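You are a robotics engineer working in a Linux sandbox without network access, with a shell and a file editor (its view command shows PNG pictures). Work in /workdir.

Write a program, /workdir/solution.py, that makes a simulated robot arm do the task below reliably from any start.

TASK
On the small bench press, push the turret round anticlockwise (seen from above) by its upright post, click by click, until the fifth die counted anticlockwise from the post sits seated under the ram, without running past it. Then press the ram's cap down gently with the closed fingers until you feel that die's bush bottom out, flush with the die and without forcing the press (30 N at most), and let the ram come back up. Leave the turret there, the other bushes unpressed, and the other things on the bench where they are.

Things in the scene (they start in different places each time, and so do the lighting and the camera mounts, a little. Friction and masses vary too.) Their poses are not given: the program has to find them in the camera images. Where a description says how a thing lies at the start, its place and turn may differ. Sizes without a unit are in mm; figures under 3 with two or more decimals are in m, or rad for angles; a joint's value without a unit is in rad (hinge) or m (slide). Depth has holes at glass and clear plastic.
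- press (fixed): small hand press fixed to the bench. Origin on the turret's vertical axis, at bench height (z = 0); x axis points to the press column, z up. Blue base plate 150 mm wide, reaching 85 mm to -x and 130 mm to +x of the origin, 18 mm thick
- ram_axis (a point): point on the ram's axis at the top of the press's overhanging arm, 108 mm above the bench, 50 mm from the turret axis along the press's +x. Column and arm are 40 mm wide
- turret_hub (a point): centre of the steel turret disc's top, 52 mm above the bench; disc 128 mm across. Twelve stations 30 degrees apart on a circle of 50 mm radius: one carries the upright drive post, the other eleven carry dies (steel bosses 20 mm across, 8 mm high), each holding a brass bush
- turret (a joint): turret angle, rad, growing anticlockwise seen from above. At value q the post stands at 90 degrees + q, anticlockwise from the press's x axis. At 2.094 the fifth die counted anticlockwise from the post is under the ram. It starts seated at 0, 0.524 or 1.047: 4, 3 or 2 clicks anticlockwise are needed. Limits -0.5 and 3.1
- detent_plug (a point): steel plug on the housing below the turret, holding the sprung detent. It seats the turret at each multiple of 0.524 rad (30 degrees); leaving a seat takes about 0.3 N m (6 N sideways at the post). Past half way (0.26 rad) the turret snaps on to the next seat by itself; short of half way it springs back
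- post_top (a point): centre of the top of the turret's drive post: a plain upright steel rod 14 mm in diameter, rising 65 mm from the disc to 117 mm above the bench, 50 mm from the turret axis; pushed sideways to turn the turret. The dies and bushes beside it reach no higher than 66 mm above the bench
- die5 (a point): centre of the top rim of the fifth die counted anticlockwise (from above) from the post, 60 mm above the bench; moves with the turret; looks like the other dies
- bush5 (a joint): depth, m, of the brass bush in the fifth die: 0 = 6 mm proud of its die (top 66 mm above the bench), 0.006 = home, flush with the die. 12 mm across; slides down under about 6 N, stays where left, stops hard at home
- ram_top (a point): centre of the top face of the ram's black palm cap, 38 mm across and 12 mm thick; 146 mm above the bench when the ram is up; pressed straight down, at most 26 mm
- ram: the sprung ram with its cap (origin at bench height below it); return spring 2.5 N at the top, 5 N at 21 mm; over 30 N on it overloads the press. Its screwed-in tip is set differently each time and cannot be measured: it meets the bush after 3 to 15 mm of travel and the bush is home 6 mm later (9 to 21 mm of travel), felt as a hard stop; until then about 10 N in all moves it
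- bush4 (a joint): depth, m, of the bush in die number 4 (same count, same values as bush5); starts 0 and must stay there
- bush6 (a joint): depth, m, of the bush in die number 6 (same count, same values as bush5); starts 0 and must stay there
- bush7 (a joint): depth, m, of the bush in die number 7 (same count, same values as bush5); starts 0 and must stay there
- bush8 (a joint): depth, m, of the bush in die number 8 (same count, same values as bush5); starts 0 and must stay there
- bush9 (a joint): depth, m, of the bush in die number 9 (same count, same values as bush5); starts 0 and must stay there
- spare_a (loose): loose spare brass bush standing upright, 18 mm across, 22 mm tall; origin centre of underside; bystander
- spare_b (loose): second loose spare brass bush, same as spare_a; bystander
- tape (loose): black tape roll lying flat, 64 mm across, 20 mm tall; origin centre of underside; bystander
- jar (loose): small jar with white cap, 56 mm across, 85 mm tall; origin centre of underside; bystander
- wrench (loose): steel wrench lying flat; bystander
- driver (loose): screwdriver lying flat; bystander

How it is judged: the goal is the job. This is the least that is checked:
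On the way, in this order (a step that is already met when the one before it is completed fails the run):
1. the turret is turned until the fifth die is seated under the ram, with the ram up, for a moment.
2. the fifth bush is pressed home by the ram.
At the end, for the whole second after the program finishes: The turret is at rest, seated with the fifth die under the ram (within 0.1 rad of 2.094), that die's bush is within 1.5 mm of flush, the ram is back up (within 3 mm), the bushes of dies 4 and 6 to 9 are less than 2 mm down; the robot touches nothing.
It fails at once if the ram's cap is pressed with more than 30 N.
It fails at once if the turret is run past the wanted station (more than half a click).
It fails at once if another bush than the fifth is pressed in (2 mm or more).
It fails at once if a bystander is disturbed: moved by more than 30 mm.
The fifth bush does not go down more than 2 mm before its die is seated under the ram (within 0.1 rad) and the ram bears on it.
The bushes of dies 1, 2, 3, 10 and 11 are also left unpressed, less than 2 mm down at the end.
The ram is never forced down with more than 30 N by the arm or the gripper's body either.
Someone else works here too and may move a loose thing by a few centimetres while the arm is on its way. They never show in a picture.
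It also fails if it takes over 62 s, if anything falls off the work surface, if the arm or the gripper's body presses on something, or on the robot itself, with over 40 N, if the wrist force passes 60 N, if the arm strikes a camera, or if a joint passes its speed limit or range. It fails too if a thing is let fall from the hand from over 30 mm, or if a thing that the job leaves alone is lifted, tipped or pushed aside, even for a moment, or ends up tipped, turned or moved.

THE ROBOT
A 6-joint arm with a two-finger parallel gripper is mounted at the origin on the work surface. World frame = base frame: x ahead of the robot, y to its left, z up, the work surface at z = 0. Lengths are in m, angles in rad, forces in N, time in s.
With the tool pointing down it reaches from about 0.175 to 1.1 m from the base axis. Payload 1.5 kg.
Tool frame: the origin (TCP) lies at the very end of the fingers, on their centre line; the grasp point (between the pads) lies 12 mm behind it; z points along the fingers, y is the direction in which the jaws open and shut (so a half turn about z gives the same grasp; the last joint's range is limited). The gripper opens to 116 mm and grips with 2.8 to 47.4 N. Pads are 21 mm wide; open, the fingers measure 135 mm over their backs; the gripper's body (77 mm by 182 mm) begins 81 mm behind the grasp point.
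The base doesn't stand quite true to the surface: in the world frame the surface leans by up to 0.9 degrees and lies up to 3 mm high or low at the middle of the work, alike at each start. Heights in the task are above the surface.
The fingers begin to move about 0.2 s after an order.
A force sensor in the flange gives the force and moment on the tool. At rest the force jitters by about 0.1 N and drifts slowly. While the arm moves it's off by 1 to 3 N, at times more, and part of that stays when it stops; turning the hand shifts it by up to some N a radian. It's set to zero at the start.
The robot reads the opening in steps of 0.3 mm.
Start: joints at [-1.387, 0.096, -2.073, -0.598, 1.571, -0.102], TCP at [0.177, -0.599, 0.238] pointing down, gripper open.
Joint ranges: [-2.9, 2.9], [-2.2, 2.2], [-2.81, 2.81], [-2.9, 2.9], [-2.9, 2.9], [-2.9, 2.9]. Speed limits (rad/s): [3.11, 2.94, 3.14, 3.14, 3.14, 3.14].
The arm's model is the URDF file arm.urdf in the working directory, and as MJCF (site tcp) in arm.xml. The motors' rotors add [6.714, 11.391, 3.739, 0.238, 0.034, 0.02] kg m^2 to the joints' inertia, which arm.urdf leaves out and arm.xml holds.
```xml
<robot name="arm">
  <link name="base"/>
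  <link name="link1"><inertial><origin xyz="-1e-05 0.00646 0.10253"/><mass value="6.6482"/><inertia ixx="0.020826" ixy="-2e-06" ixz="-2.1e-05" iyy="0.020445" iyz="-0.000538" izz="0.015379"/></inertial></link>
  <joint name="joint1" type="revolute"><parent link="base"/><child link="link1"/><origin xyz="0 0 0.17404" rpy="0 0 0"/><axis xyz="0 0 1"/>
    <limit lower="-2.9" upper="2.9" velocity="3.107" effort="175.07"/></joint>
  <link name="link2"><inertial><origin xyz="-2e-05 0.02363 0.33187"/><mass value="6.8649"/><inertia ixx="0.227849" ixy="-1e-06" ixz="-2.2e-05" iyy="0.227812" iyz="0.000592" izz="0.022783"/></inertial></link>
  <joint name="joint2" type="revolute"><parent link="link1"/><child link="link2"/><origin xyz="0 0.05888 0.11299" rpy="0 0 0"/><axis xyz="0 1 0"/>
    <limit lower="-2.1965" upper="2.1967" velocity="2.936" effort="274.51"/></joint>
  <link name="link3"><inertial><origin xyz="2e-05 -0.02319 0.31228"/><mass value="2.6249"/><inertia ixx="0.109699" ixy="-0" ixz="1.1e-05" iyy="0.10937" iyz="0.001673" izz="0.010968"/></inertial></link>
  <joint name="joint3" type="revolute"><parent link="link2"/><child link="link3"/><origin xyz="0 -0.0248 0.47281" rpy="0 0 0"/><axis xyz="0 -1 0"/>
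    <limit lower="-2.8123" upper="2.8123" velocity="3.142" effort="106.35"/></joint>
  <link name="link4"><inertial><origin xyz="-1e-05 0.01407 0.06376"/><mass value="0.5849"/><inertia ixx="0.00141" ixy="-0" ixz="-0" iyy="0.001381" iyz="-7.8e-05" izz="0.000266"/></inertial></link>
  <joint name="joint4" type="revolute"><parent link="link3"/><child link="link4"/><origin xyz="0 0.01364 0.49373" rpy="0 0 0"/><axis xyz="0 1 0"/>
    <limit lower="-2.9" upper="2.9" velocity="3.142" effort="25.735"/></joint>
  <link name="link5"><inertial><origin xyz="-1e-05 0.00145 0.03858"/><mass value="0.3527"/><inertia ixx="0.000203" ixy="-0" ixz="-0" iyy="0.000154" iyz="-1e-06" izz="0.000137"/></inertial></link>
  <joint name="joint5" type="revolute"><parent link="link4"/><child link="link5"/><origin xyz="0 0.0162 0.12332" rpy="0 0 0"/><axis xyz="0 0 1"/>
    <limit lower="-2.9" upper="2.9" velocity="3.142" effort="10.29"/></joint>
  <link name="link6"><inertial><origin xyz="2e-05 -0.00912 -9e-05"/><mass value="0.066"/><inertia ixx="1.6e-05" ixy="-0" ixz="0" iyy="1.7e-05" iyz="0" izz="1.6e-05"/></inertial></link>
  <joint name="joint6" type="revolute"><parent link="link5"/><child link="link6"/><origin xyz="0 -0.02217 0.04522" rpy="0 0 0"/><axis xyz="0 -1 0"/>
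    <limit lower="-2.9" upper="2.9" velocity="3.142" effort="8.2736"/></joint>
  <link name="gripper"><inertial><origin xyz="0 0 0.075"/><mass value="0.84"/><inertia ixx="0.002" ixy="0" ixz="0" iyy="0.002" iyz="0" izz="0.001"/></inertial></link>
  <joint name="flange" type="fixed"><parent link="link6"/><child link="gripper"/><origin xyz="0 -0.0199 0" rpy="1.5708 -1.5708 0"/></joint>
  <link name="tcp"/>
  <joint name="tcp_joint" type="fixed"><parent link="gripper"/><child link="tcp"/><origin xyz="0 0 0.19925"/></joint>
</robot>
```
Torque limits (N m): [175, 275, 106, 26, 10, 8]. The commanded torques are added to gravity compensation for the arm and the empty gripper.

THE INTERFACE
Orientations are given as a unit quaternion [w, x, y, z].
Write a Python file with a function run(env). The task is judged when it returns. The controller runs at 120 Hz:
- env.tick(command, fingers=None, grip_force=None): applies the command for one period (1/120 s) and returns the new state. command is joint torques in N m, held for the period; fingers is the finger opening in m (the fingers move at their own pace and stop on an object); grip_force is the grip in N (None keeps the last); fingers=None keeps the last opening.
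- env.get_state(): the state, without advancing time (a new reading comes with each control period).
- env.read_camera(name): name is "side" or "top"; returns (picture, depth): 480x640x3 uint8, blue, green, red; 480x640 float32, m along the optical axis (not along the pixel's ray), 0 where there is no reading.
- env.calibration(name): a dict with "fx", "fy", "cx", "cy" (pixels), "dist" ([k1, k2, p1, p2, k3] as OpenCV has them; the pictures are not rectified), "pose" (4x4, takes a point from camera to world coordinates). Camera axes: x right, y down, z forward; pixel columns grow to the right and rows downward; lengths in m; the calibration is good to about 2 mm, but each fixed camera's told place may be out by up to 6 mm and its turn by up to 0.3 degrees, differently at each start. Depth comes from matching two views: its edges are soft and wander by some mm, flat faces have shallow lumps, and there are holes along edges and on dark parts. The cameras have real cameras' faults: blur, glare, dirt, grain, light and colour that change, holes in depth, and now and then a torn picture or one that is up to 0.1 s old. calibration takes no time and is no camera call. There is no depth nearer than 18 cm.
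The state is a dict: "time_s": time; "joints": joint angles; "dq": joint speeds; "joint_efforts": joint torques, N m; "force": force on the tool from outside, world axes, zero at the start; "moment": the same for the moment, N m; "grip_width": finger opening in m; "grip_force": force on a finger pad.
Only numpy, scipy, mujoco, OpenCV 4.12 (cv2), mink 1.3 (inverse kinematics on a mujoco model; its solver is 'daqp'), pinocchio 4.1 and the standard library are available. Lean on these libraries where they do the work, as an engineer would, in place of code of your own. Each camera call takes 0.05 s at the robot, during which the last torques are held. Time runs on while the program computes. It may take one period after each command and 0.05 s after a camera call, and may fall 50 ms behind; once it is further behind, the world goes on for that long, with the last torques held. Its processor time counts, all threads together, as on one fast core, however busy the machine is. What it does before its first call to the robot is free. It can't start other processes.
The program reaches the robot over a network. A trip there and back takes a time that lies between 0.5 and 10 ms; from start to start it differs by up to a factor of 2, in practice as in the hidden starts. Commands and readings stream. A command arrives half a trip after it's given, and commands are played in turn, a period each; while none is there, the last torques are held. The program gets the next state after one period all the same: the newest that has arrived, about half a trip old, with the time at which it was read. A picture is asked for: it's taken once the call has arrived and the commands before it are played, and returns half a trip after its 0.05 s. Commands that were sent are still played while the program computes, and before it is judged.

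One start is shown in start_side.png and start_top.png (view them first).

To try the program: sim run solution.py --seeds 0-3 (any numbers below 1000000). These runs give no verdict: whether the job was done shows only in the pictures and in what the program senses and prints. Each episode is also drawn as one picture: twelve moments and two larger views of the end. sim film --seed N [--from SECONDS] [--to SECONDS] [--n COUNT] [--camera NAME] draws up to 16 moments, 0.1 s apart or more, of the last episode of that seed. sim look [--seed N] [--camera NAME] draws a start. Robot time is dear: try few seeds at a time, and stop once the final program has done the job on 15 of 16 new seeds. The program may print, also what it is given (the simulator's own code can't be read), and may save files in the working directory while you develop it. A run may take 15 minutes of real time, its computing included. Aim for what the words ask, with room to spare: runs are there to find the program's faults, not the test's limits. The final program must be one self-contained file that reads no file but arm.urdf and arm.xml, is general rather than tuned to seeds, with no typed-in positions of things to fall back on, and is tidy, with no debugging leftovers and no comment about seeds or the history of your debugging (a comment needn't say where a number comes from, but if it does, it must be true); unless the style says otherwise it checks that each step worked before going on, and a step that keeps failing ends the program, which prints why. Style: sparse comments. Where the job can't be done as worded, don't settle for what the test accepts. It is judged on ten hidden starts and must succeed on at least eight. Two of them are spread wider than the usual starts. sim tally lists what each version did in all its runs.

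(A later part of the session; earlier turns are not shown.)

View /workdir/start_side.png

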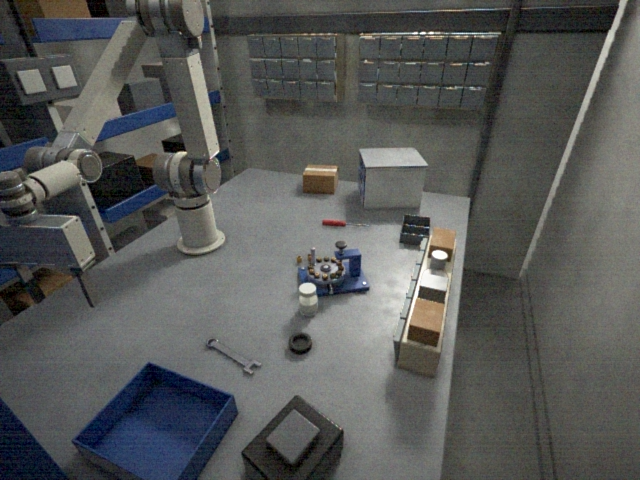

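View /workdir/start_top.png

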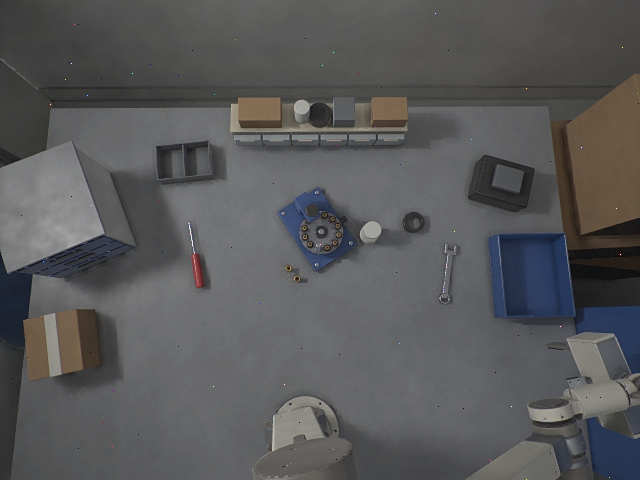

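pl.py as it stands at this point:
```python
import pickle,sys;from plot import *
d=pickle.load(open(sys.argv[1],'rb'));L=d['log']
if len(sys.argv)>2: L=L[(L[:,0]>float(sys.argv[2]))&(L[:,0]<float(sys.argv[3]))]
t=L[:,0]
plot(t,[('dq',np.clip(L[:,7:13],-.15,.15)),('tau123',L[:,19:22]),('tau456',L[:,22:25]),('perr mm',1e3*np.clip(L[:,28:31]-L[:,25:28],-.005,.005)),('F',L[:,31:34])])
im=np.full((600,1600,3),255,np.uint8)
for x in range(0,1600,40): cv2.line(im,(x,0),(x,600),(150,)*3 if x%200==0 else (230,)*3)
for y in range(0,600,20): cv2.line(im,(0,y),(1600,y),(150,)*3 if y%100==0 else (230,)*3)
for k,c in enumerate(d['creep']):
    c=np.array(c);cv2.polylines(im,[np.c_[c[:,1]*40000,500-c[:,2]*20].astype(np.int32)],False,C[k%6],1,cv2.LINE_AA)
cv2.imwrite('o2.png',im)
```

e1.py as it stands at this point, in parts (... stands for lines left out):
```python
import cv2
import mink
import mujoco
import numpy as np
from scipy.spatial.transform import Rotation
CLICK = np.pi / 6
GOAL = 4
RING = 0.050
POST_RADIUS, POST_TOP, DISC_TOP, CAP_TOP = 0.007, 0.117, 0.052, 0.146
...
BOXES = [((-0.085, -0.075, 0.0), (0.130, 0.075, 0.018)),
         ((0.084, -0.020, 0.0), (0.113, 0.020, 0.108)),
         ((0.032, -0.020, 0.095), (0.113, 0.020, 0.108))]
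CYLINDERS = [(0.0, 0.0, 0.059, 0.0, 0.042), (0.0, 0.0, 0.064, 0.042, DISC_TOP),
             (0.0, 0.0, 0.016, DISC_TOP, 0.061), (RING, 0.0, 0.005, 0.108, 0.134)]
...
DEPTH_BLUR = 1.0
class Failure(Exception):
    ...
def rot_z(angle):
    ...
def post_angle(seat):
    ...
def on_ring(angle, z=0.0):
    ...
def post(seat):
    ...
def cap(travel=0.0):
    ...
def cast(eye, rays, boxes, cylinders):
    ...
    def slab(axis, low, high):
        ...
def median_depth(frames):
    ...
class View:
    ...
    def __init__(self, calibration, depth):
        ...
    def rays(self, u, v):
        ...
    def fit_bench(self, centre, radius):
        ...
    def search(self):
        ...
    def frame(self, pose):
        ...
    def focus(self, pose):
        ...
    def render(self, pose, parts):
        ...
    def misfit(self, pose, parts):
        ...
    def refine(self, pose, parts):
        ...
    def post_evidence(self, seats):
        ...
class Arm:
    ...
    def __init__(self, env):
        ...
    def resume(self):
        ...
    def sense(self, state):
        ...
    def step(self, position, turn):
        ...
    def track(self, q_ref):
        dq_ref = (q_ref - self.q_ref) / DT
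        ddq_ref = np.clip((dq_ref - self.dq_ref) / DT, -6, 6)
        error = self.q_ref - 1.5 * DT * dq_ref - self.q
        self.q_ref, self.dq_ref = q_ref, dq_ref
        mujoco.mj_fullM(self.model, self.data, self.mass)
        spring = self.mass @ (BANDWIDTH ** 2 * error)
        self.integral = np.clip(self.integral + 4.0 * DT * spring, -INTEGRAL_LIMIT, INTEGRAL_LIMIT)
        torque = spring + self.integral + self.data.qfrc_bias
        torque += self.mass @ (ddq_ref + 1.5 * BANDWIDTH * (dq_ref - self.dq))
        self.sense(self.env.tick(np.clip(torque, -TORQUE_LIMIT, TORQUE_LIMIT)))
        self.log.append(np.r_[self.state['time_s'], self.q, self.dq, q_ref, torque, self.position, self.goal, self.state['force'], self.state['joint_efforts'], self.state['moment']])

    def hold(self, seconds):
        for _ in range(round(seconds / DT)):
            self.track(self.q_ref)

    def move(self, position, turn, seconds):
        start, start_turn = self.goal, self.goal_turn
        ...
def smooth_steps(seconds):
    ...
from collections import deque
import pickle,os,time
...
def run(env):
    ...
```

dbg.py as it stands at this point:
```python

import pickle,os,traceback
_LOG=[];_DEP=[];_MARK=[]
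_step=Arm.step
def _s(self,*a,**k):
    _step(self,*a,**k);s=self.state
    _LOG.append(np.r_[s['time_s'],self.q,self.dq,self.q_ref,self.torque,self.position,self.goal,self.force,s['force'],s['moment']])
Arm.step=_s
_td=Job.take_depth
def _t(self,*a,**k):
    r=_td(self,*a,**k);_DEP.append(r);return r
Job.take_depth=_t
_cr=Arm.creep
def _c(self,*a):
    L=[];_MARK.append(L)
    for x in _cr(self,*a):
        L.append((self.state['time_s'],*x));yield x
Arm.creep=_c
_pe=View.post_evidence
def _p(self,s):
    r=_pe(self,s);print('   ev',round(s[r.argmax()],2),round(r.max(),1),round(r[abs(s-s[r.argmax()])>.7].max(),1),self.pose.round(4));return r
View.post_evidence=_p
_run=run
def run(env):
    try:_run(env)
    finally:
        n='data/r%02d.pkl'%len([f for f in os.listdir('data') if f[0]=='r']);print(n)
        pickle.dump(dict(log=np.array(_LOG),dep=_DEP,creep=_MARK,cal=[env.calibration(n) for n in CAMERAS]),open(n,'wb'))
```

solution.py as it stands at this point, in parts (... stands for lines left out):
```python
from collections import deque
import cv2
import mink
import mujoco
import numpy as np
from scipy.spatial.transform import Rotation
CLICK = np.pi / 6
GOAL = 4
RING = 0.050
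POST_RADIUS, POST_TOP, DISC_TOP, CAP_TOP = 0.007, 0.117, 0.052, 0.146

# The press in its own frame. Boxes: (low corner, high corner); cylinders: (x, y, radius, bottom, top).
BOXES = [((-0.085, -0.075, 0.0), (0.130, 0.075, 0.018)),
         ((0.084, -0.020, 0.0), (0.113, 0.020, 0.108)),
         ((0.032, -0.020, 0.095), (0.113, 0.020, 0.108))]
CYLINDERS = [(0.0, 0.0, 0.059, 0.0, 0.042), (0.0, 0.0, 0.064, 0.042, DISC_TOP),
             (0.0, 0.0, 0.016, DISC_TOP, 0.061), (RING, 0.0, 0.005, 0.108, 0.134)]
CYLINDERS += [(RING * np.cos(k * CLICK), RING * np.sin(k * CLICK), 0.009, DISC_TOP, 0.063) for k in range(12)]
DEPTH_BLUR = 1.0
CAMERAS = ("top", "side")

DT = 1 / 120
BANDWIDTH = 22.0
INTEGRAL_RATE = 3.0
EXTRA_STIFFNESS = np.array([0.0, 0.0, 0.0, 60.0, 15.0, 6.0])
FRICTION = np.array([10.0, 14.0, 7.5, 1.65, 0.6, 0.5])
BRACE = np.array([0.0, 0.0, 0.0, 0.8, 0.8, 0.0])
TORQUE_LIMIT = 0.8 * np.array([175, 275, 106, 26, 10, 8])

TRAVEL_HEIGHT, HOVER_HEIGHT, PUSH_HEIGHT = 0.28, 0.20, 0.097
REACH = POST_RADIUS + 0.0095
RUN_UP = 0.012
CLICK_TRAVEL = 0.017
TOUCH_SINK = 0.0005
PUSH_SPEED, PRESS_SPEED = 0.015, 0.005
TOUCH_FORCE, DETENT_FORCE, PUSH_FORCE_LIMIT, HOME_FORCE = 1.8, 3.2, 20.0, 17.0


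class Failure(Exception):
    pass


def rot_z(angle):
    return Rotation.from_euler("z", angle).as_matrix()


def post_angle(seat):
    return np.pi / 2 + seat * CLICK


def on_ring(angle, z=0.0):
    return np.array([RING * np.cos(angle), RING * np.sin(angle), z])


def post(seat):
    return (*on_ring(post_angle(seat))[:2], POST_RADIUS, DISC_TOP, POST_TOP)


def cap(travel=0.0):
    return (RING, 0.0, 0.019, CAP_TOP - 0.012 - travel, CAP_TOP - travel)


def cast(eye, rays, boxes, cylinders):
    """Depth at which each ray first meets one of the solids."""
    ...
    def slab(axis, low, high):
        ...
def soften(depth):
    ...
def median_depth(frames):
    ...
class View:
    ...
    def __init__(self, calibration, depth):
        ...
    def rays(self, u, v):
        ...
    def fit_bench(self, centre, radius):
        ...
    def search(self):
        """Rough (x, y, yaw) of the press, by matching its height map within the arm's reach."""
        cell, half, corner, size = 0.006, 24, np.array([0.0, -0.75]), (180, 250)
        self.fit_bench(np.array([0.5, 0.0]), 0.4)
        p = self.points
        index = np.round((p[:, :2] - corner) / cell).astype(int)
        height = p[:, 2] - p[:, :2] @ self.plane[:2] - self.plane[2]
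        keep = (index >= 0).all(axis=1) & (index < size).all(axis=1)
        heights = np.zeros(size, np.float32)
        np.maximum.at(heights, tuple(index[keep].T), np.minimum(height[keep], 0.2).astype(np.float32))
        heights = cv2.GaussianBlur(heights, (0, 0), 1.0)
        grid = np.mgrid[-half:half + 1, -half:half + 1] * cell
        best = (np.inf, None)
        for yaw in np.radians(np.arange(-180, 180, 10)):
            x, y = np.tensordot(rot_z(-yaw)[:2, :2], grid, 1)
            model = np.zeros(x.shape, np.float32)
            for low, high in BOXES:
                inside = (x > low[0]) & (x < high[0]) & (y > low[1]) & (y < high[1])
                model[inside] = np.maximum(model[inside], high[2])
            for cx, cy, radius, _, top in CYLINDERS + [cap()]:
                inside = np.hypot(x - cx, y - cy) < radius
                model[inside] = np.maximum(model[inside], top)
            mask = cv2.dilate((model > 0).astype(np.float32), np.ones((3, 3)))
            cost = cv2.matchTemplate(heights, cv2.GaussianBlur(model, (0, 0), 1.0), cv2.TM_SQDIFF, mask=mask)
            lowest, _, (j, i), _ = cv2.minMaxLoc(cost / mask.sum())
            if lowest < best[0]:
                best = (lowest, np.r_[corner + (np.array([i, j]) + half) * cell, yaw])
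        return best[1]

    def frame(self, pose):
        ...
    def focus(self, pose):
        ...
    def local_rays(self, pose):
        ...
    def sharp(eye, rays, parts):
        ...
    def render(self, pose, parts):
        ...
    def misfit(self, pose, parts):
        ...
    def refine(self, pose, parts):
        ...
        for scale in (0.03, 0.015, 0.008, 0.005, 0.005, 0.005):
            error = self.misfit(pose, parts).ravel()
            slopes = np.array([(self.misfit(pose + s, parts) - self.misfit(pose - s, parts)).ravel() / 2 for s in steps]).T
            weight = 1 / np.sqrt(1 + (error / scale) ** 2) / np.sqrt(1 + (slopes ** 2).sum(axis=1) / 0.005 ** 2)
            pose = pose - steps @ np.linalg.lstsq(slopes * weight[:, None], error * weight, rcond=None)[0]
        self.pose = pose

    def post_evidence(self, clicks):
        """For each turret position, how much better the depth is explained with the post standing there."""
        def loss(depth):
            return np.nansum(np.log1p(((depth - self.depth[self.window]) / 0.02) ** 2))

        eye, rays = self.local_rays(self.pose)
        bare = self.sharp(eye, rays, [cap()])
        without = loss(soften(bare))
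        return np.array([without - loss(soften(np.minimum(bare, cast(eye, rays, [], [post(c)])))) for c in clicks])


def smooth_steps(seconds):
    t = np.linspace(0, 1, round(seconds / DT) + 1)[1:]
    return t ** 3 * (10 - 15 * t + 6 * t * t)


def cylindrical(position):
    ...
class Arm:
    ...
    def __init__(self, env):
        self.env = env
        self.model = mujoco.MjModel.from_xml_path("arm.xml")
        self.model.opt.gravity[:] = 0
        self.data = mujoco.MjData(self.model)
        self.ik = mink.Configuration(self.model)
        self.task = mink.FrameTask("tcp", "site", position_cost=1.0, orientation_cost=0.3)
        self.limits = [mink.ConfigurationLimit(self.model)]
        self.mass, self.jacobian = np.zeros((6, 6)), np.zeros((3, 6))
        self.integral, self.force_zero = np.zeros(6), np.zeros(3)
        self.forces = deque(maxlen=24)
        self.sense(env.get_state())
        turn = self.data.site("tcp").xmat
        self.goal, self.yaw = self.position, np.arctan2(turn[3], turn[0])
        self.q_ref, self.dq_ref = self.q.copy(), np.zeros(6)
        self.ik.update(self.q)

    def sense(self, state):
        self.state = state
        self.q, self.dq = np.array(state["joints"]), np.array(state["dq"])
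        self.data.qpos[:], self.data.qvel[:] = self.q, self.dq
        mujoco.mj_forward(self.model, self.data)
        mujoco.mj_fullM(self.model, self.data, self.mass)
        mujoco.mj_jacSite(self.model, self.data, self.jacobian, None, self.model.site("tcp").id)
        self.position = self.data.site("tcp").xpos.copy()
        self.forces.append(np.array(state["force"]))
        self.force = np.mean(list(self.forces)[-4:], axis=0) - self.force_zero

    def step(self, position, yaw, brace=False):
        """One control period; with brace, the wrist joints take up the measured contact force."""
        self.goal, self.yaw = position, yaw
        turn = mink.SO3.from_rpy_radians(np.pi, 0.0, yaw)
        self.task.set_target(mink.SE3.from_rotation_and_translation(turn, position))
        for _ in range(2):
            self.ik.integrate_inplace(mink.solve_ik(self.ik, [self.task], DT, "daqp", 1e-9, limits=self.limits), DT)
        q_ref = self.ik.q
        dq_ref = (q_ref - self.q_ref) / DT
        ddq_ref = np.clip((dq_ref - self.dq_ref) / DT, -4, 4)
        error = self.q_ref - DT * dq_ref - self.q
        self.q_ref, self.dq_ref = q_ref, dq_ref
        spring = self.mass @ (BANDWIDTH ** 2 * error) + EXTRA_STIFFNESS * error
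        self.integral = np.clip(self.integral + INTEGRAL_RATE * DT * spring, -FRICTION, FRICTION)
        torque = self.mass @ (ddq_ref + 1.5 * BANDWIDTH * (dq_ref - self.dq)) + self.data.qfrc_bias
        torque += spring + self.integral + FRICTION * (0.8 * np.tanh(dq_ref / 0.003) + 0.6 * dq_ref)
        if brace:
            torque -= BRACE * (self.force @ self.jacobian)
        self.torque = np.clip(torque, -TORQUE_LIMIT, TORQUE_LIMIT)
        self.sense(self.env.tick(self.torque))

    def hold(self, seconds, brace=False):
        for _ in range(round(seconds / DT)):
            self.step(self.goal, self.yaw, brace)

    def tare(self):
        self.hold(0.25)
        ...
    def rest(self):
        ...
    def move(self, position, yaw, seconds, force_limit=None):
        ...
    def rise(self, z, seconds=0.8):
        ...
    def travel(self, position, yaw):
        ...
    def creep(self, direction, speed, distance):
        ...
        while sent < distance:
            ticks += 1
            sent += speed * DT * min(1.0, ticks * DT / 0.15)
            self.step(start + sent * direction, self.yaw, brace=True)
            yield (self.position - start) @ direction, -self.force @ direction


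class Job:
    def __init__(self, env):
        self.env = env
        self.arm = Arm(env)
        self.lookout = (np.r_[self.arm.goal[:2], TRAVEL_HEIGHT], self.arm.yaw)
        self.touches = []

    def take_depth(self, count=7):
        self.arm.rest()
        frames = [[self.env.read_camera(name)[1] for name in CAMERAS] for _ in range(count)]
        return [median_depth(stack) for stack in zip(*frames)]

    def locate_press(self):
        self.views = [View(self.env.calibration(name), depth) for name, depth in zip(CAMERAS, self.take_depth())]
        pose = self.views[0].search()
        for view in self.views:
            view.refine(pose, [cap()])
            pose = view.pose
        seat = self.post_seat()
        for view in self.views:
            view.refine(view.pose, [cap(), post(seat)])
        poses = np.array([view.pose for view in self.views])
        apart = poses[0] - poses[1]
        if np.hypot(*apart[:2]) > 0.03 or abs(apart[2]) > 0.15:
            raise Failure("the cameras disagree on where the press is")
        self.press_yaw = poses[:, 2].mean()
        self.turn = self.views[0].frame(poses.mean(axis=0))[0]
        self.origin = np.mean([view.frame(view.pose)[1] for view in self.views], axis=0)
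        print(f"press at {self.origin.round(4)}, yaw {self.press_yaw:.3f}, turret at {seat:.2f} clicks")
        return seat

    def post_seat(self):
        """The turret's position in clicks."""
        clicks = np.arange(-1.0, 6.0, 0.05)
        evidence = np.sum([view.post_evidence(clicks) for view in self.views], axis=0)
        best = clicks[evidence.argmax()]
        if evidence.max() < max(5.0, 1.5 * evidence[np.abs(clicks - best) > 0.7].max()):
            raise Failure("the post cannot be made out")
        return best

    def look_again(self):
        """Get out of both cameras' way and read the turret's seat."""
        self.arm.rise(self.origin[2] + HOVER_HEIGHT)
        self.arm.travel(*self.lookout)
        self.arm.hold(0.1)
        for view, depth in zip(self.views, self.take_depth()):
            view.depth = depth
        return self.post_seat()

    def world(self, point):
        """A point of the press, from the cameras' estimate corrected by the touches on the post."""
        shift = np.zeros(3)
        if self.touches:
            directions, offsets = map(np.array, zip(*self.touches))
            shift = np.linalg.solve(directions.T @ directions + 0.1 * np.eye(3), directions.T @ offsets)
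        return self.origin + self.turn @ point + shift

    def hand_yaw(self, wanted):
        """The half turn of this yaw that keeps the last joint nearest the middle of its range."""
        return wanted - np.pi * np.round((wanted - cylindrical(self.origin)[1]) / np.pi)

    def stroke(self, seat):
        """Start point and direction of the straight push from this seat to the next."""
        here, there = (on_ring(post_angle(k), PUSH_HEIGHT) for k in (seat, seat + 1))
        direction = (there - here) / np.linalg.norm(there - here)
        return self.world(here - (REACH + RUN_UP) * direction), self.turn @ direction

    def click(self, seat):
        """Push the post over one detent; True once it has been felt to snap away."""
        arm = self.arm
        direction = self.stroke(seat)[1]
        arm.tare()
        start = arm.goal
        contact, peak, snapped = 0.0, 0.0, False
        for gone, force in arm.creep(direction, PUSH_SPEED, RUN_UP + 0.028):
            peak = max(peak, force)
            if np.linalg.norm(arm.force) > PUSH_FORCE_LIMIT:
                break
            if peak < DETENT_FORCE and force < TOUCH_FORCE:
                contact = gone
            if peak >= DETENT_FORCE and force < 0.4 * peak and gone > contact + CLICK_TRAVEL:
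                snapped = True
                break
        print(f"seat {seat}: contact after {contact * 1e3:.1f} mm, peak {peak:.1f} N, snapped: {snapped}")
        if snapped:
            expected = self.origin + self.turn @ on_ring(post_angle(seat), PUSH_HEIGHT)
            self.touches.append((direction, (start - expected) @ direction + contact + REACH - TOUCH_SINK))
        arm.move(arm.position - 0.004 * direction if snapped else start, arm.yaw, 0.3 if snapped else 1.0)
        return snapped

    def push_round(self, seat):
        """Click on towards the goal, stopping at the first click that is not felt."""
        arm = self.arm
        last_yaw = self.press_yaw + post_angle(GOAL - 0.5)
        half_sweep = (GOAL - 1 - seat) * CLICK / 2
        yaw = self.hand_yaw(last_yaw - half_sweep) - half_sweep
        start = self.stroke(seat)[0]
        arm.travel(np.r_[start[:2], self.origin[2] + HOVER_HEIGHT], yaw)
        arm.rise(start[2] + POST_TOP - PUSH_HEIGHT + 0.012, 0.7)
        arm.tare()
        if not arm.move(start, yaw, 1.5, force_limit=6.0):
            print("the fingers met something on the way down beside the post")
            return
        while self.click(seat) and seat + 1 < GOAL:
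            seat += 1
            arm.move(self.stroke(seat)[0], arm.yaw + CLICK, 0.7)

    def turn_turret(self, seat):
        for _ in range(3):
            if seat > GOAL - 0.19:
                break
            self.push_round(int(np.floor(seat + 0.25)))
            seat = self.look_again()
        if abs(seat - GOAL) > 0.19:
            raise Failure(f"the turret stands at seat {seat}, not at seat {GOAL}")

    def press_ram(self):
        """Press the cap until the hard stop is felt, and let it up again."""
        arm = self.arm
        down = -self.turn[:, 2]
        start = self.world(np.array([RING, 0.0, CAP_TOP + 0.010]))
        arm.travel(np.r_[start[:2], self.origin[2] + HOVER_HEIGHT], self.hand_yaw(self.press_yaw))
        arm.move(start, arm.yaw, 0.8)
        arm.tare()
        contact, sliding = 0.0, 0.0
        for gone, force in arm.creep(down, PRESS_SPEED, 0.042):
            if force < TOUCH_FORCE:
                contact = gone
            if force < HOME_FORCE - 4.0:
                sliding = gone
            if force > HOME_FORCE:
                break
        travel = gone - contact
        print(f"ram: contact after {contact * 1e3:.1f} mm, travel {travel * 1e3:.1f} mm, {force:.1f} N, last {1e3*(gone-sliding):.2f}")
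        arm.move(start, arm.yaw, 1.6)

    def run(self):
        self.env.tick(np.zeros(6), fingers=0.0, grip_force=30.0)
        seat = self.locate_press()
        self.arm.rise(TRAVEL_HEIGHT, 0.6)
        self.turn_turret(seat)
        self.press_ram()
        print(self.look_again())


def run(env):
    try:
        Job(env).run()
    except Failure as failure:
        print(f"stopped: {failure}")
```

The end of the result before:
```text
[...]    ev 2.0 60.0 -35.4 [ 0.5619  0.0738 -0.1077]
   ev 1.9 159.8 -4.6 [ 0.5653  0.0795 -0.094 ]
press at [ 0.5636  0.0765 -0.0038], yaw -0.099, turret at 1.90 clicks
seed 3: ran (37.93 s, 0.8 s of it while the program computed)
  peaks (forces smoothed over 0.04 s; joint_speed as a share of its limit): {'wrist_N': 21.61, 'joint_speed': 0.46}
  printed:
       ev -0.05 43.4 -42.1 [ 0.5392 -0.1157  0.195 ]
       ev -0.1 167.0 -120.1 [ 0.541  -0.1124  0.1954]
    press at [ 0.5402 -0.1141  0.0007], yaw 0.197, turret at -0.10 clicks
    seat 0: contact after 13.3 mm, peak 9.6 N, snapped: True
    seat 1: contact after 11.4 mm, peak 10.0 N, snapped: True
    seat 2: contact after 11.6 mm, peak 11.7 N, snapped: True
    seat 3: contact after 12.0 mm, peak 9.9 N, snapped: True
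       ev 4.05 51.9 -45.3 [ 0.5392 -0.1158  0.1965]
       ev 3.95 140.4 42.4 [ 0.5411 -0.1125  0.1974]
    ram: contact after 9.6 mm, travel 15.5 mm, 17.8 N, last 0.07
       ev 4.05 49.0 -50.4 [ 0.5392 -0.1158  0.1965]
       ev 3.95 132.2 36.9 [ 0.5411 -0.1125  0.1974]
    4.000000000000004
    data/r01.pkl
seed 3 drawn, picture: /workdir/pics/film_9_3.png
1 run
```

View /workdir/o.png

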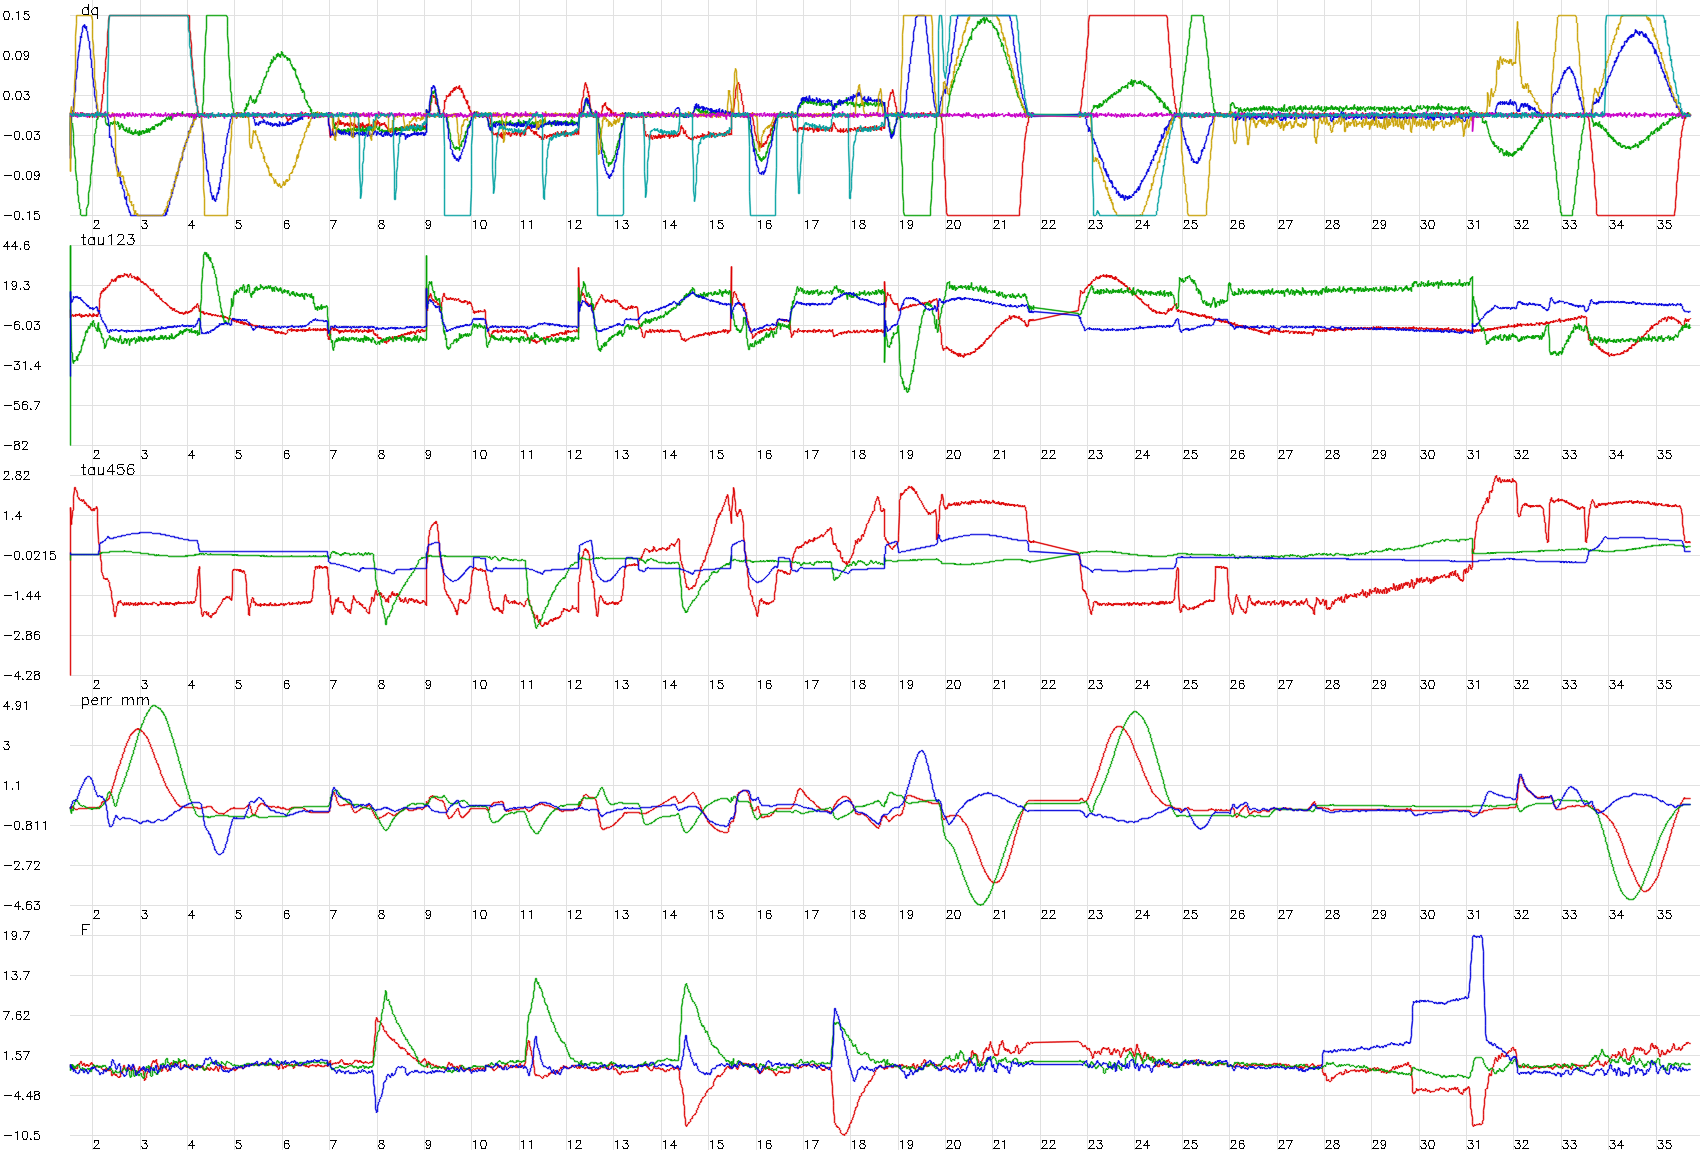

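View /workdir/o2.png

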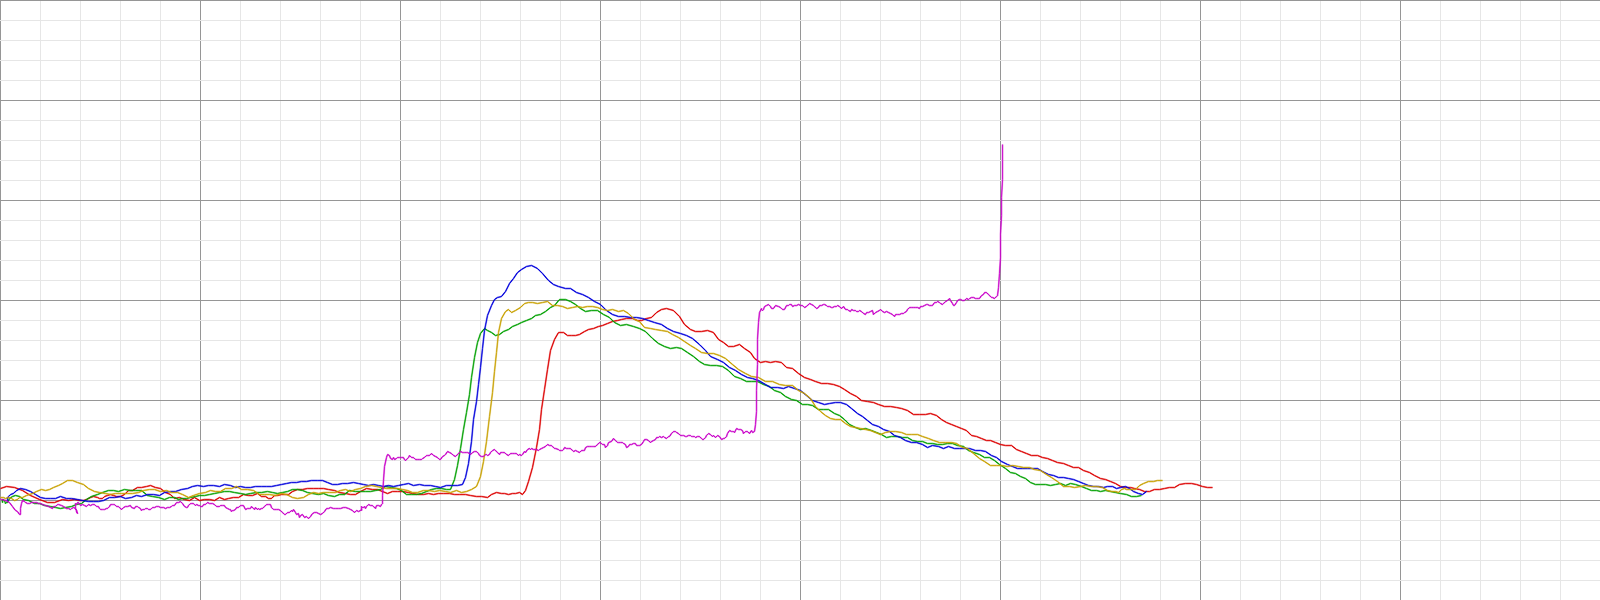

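```bash
cd /workdir; python3 - <<'E'
s=open('solution.py').read()
def rep(a,b):
    global s
    assert s.count(a)==1,a
    s=s.replace(a,b)
def between(a,b,new):
    global s
    i=s.index(a);j=s.index(b,i) if b else len(s);s=s[:i]+new+s[j:]
s='"""Click a bench press\'s turret round to its fifth die, then press that die\'s bush home."""\n'+s
rep("GOAL = 4\n","GOAL = 4  # turret position, in clicks, with the fifth die under the ram\nSEATED = 0.1 / CLICK\n")
between("TRAVEL_HEIGHT, HOVER","class Failure",'''TRAVEL_HEIGHT, HOVER_HEIGHT, PUSH_HEIGHT = 0.28, 0.20, 0.098
REACH = POST_RADIUS + 0.0095  # from the post's axis to the TCP when a finger's back touches it
RUN_UP, CAP_CLEARANCE = 0.013, 0.018
CLICK_TRAVEL = 0.021  # of the 26 mm between seats; friction can hold the turret a little past half way
PUSH_SPEED, PRESS_SPEED = 0.015, 0.005
DETENT_FORCE, PUSH_FORCE_LIMIT = 4.0, 28.0
HOME_FORCES = (16.5, 21.0)


''')
rep("    def post_evidence","""    def post_evidence""")
between("        def loss(depth):","        eye, rays = self.local_rays(self.pose)",'''        turn, origin = self.frame(self.pose)
        nearest = (origin + POST_TOP * turn[:, 2] - self.eye) @ self.turn[:, 2] - 0.07
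        measured = np.where(self.depth[self.window] > nearest, self.depth[self.window], np.nan)

        def loss(depth):
            return np.nansum(np.log1p(((depth - measured) / 0.02) ** 2))

''')
rep('''for c in clicks])

''','''for c in clicks])

    def cap_depths(self):
        eye, rays = self.local_rays(self.pose)
        face = np.isfinite(cast(eye, rays, [], [(RING, 0.0, 0.012, CAP_TOP - 0.001, CAP_TOP)]))
        return self.depth[self.window][face[::2, ::2]]

''')
rep('''def post_angle(seat):
    return np.pi / 2 + seat * CLICK''','''def post_angle(clicks):
    return np.pi / 2 + clicks * CLICK''')
rep('''def post(seat):
    return (*on_ring(post_angle(seat))''','''def post(clicks):
    return (*on_ring(post_angle(clicks))''')
between("def cap(travel","def cast","")
rep("(RING, 0.0, 0.005, 0.108, 0.134)]","(RING, 0.0, 0.005, 0.108, 0.134),\n             (RING, 0.0, 0.019, 0.134, CAP_TOP)]")
s=s.replace("CYLINDERS + [cap()]","CYLINDERS").replace("[cap(), post(seat)]","[post(seat)]").replace("[cap()]","[]")
rep('''        self.q_ref, self.dq_ref = self.q.copy(), np.zeros(6)
        self.ik.update(self.q)
''','''        self.ik.update(self.q)
        self.q_ref, self.dq_ref = self.solve(self.goal, self.yaw), np.zeros(6)
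''')
between("    def step(","        dq_ref = (q_ref",'''    def solve(self, position, yaw):
        turn = mink.SO3.from_rpy_radians(np.pi, 0.0, yaw)
        self.task.set_target(mink.SE3.from_rotation_and_translation(turn, position))
        for _ in range(2):
            self.ik.integrate_inplace(mink.solve_ik(self.ik, [self.task], DT, "daqp", 1e-9, limits=self.limits), DT)
        return self.ik.q

    def step(self, position, yaw, brace=False):
        """One control period; with brace, the wrist joints take up the measured contact force."""
        self.goal, self.yaw = position, yaw
        q_ref = self.solve(position, yaw)
''')
rep('''        self.torque = np.clip(torque, -TORQUE_LIMIT, TORQUE_LIMIT)
        self.sense(self.env.tick(self.torque))''','''        self.sense(self.env.tick(np.clip(torque, -TORQUE_LIMIT, TORQUE_LIMIT)))''')
rep("def hold(self, seconds, brace=False)","def hold(self, seconds)");rep("self.step(self.goal, self.yaw, brace)","self.step(self.goal, self.yaw)")
rep("        self.state = state\n","")
between("class Job:",None,'''class Job:
    def __init__(self, env):
        self.env = env
        self.arm = Arm(env)
        self.lookout = (np.r_[self.arm.goal[:2], TRAVEL_HEIGHT], self.arm.yaw)
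        self.touches = []

    def take_depth(self, count=7):
        self.arm.rest()
        frames = [[self.env.read_camera(name)[1] for name in CAMERAS] for _ in range(count)]
        return [median_depth(stack) for stack in zip(*frames)]

    def locate_press(self):
        """Find the press's frame; returns the turret's position in clicks."""
        self.views = [View(self.env.calibration(name), depth) for name, depth in zip(CAMERAS, self.take_depth())]
        pose = self.views[0].search()
        for view in self.views:
            view.refine(pose, [])
            pose = view.pose
        clicks = self.read_turret()
        for view in self.views:
            view.refine(view.pose, [post(clicks)])
        poses = np.array([view.pose for view in self.views])
        apart = poses[0] - poses[1]
        if np.hypot(*apart[:2]) > 0.03 or abs(apart[2]) > 0.15:
            raise Failure("the cameras disagree on where the press is")
        self.press_yaw = poses[:, 2].mean()
        self.turn = self.views[0].frame(poses.mean(axis=0))[0]
        self.origin = np.mean([view.frame(view.pose)[1] for view in self.views], axis=0)
        print(f"press at {self.origin.round(3)}, yaw {self.press_yaw:.2f}, turret at {clicks:.2f} clicks")
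        return clicks

    def read_turret(self):
        clicks = np.arange(-1.0, 6.0, 0.05)
        evidence = np.sum([view.post_evidence(clicks) for view in self.views], axis=0)
        best = clicks[evidence.argmax()]
        if evidence.max() < max(5.0, 1.5 * evidence[np.abs(clicks - best) > 0.7].max()):
            raise Failure("the post cannot be made out")
        return best

    def look_again(self):
        """Get out of both cameras' way and read the turret's position."""
        self.arm.rise(self.origin[2] + HOVER_HEIGHT)
        self.arm.travel(*self.lookout)
        self.arm.hold(0.1)
        for view, depth in zip(self.views, self.take_depth()):
            view.depth = depth
        clicks = self.read_turret()
        print(f"turret seen at {clicks:.2f} clicks")
        return clicks

    def camera_error(self):
        """Shift of the press from where the cameras put it, as told by the touches on the post."""
        if not self.touches:
            return np.zeros(3)
        directions, offsets = map(np.array, zip(*self.touches))
        return np.linalg.solve(directions.T @ directions + 0.1 * np.eye(3), directions.T @ offsets)

    def world(self, point):
        return self.origin + self.turn @ point + self.camera_error()

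    def hand_yaw(self, wanted):
        """The half turn of this yaw that keeps the last joint nearest the middle of its range."""
        return wanted - np.pi * np.round((wanted - cylindrical(self.origin)[1]) / np.pi)

    def stroke(self, seat):
        """Start point and direction of a straight push that follows the post's arc out of this seat."""
        direction = self.turn @ on_ring(post_angle(seat + 0.3) + np.pi / 2) / RING
        return self.world(on_ring(post_angle(seat), PUSH_HEIGHT)) - (REACH + RUN_UP) * direction, direction

    def click(self, seat):
        """Push the post out of its seat; True once the detent has been felt to let go."""
        arm = self.arm
        start, direction = self.stroke(seat)
        arm.tare()
        trace, contact, peak = [(0.0, 0.0)], 0.0, 0.0
        for gone, force in arm.creep(direction, PUSH_SPEED, RUN_UP + 0.030):
            trace.append((gone, force))
            if np.linalg.norm(arm.force) > PUSH_FORCE_LIMIT:
                break
            if force > peak:
                peak = force
                contact = max(g for g, f in trace if f < 0.5 * peak)
            if peak > DETENT_FORCE and force < 0.4 * peak and gone > contact + CLICK_TRAVEL:
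                print(f"click {seat + 1}: post met {(contact - RUN_UP) * 1e3:+.1f} mm from expected, {peak:.1f} N")
                self.touches.append((direction, self.camera_error() @ direction + contact - RUN_UP))
                return True
        print(f"click {seat + 1} was not felt (peak {peak:.1f} N)")
        arm.move(start, arm.yaw, 1.0)
        return False

    def nudge(self, seat):
        """Push a post that rests between two seats, where the detent gives nothing to feel, on to the next."""
        arm = self.arm
        start, direction = self.stroke(seat)
        arm.tare()
        for _ in arm.creep(direction, PUSH_SPEED, RUN_UP + CLICK_TRAVEL + 0.002):
            if np.linalg.norm(arm.force) > PUSH_FORCE_LIMIT:
                print("the post would not move on to the next seat")
                arm.move(start, arm.yaw, 1.0)
                return False
        return True

    def push_round(self, clicks):
        """Click on towards the goal, stopping at the first push that goes wrong."""
        arm = self.arm
        first = min(int(np.floor(clicks + 0.27)), GOAL - 1)
        half_sweep = (GOAL - 1 - first) * CLICK / 2
        yaw = self.hand_yaw(self.press_yaw + post_angle(first + 0.3) + half_sweep) - half_sweep
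        start = self.stroke(first)[0]
        arm.travel(np.r_[start[:2], self.origin[2] + HOVER_HEIGHT], yaw)
        arm.rise(self.origin[2] + POST_TOP + 0.018, 0.7)
        arm.tare()
        if not arm.move(start, yaw, 1.8, force_limit=6.0):
            print("the fingers met something on the way down beside the post")
            return
        for seat in range(first, GOAL):
            if seat > first:
                arm.move(self.stroke(seat)[0], arm.yaw + CLICK, 0.7)
            push = self.nudge if clicks - seat > 0.27 else self.click
            if not push(seat):
                return
            arm.move(arm.goal - 0.007 * self.stroke(seat)[1], arm.yaw, 0.35)

    def turn_turret(self, clicks):
        for _ in range(3):
            if clicks > GOAL - SEATED:
                break
            self.push_round(clicks)
            clicks = self.look_again()
        if abs(clicks - GOAL) > SEATED:
            raise Failure(f"the turret stands at {clicks:.2f} clicks instead of {GOAL}")

    def press_ram(self):
        """Press the cap until the bush has slid its 6 mm and stopped hard, then let the ram up."""
        arm = self.arm
        start = self.world(np.array([RING, 0.0, CAP_TOP + CAP_CLEARANCE]))
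        arm.travel(np.r_[start[:2], self.origin[2] + HOVER_HEIGHT], self.hand_yaw(self.press_yaw))
        arm.move(start, arm.yaw, 0.8)
        met = None
        for home_force in HOME_FORCES:
            arm.tare()
            recent = deque(maxlen=24)
            for gone, force in arm.creep(-self.turn[:, 2], PRESS_SPEED, CAP_CLEARANCE + 0.033):
                recent.append(force)
                # The bush shows as a sudden rise to more than the return spring alone can give.
                if met is None and force > 5.5 and force - min(recent) > 2.5:
                    met = gone
                if force > home_force or np.linalg.norm(arm.force) > home_force + 4.0:
                    break
            arm.move(start, arm.yaw, 1.6)
            slid = 0.0 if met is None else gone - met
            print(f"ram stopped {(gone - CAP_CLEARANCE) * 1e3:.1f} mm down at {force:.1f} N, bush slid {slid * 1e3:.1f} mm")
            if slid > 0.005 and force > home_force - 3.0 and force - min(recent) > 3.0:
                return
        raise Failure("the bush was not felt to slide home")

    def run(self):
        self.env.tick(np.zeros(6), fingers=0.0, grip_force=30.0)
        clicks = self.locate_press()
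        self.arm.rise(TRAVEL_HEIGHT, 0.6)
        self.turn_turret(clicks)
        cap_before = np.concatenate([view.cap_depths() for view in self.views])
        self.press_ram()
        if abs(self.look_again() - GOAL) > SEATED:
            raise Failure("the turret has left its seat")
        sunk = np.nanmedian(np.concatenate([view.cap_depths() for view in self.views]) - cap_before)
        if not sunk < 0.003:
            raise Failure("the ram is not seen to be back up")
        print(f"done: the cap is back within {abs(sunk) * 1e3:.1f} mm of where it was")


def run(env):
    try:
        Job(env).run()
    except Failure as failure:
        print(f"stopped: {failure}")
''')
open('solution.py','w').write(s)
s=open('dbg.py').read()
rep("s=self.state","s=self.env.get_state()");rep("self.torque","np.zeros(6)");rep("self.state['time_s']","0")
open('dbg.py','w').write(s)
E
cat solution.py dbg.py > dev.py; sim run dev.py --seeds 0-2;  python3 pl.py data/r03.pkl
```

View /workdir/o2.png

```text
seed 0: ran (34.34 s, 0.82 s of it while the program computed)
  peaks (forces smoothed over 0.04 s; joint_speed as a share of its limit): {'wrist_N': 20.48, 'joint_speed': 0.44}
  printed:
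       ev 1.9 43.9 -48.5 [ 0.5283 -0.056  -0.1848]
       ev 2.05 210.6 0.0 [ 0.5229 -0.0573 -0.1902]
    press at [ 0.526 -0.057  0.002], yaw -0.19, turret at 2.05 clicks
    click 3: post met +1.2 mm from expected, 8.8 N
    click 4: post met -0.5 mm from expected, 9.0 N
       ev 4.05 60.9 -44.8 [ 0.5284 -0.0559 -0.188 ]
       ev 4.2 182.6 73.5 [ 0.5228 -0.0573 -0.1896]
    turret seen at 4.05 clicks
    ram stopped 15.5 mm down at 17.1 N, bush slid 6.1 mm
       ev 4.05 61.3 -45.2 [ 0.5284 -0.0559 -0.188 ]
       ev 4.2 177.3 61.8 [ 0.5228 -0.0573 -0.1896]
    turret seen at 4.10 clicks
    done: the cap is back within 0.9 mm of where it was
    data/r02.pkl
seed 1: ran (42.26 s, 0.85 s of it while the program computed)
  peaks (forces smoothed over 0.04 s; joint_speed as a share of its limit): {'wrist_N': 19.77, 'joint_speed': 0.44}
  printed:
       ev 0.55 32.1 -42.3 [0.5815 0.2173 0.257 ]
       ev 0.45 128.6 -92.8 [0.5848 0.2129 0.253 ]
    press at [ 0.583  0.215 -0.01 ], yaw 0.26, turret at 0.45 clicks
    click 2: post met +4.0 mm from expected, 8.5 N
    click 3: post met +2.4 mm from expected, 9.2 N
    click 4: post met +0.8 mm from expected, 10.0 N
       ev 3.8 55.9 -64.0 [0.5815 0.2168 0.2636]
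       ev 3.9 72.3 -57.1 [0.5849 0.2128 0.2554]
    turret seen at 3.90 clicks
    ram stopped 4.5 mm down at 16.8 N, bush slid 6.1 mm
       ev 3.8 47.4 -65.2 [0.5815 0.2168 0.2636]
       ev 3.9 68.4 -53.2 [0.5849 0.2128 0.2554]
    turret seen at 3.85 clicks
    done: the cap is back within 0.5 mm of where it was
    data/r04.pkl
seed 2: ran (39.14 s, 0.81 s of it while the program computed)
  peaks (forces smoothed over 0.04 s; joint_speed as a share of its limit): {'wrist_N': 21.27, 'joint_speed': 0.44}
  printed:
       ev 0.95 46.8 -36.4 [ 0.5123 -0.0428 -0.3286]
       ev 0.9 195.6 1.1 [ 0.5102 -0.0418 -0.3142]
    press at [ 0.511 -0.042  0.001], yaw -0.32, turret at 0.90 clicks
    click 2: post met +5.6 mm from expected, 8.6 N
    click 3: post met +0.2 mm from expected, 8.7 N
    click 4: post met -0.5 mm from expected, 9.5 N
       ev 4.1 33.2 -50.2 [ 0.5122 -0.0428 -0.3281]
       ev 4.05 173.5 101.2 [ 0.5102 -0.0418 -0.3134]
    turret seen at 4.05 clicks
    ram stopped 19.7 mm down at 16.6 N, bush slid 6.1 mm
       ev 4.05 31.5 -50.7 [ 0.5122 -0.0428 -0.3281]
       ev 4.05 148.9 74.1 [ 0.5102 -0.0418 -0.3134]
    turret seen at 4.05 clicks
    done: the cap is back within 0.3 mm of where it was
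    data/r03.pkl
seed 0 drawn, picture: /workdir/pics/film_12_0.png
seed 1 drawn, picture: /workdir/pics/film_12_1.png
seed 2 drawn, picture: /workdir/pics/film_12_2.png
3 run
```

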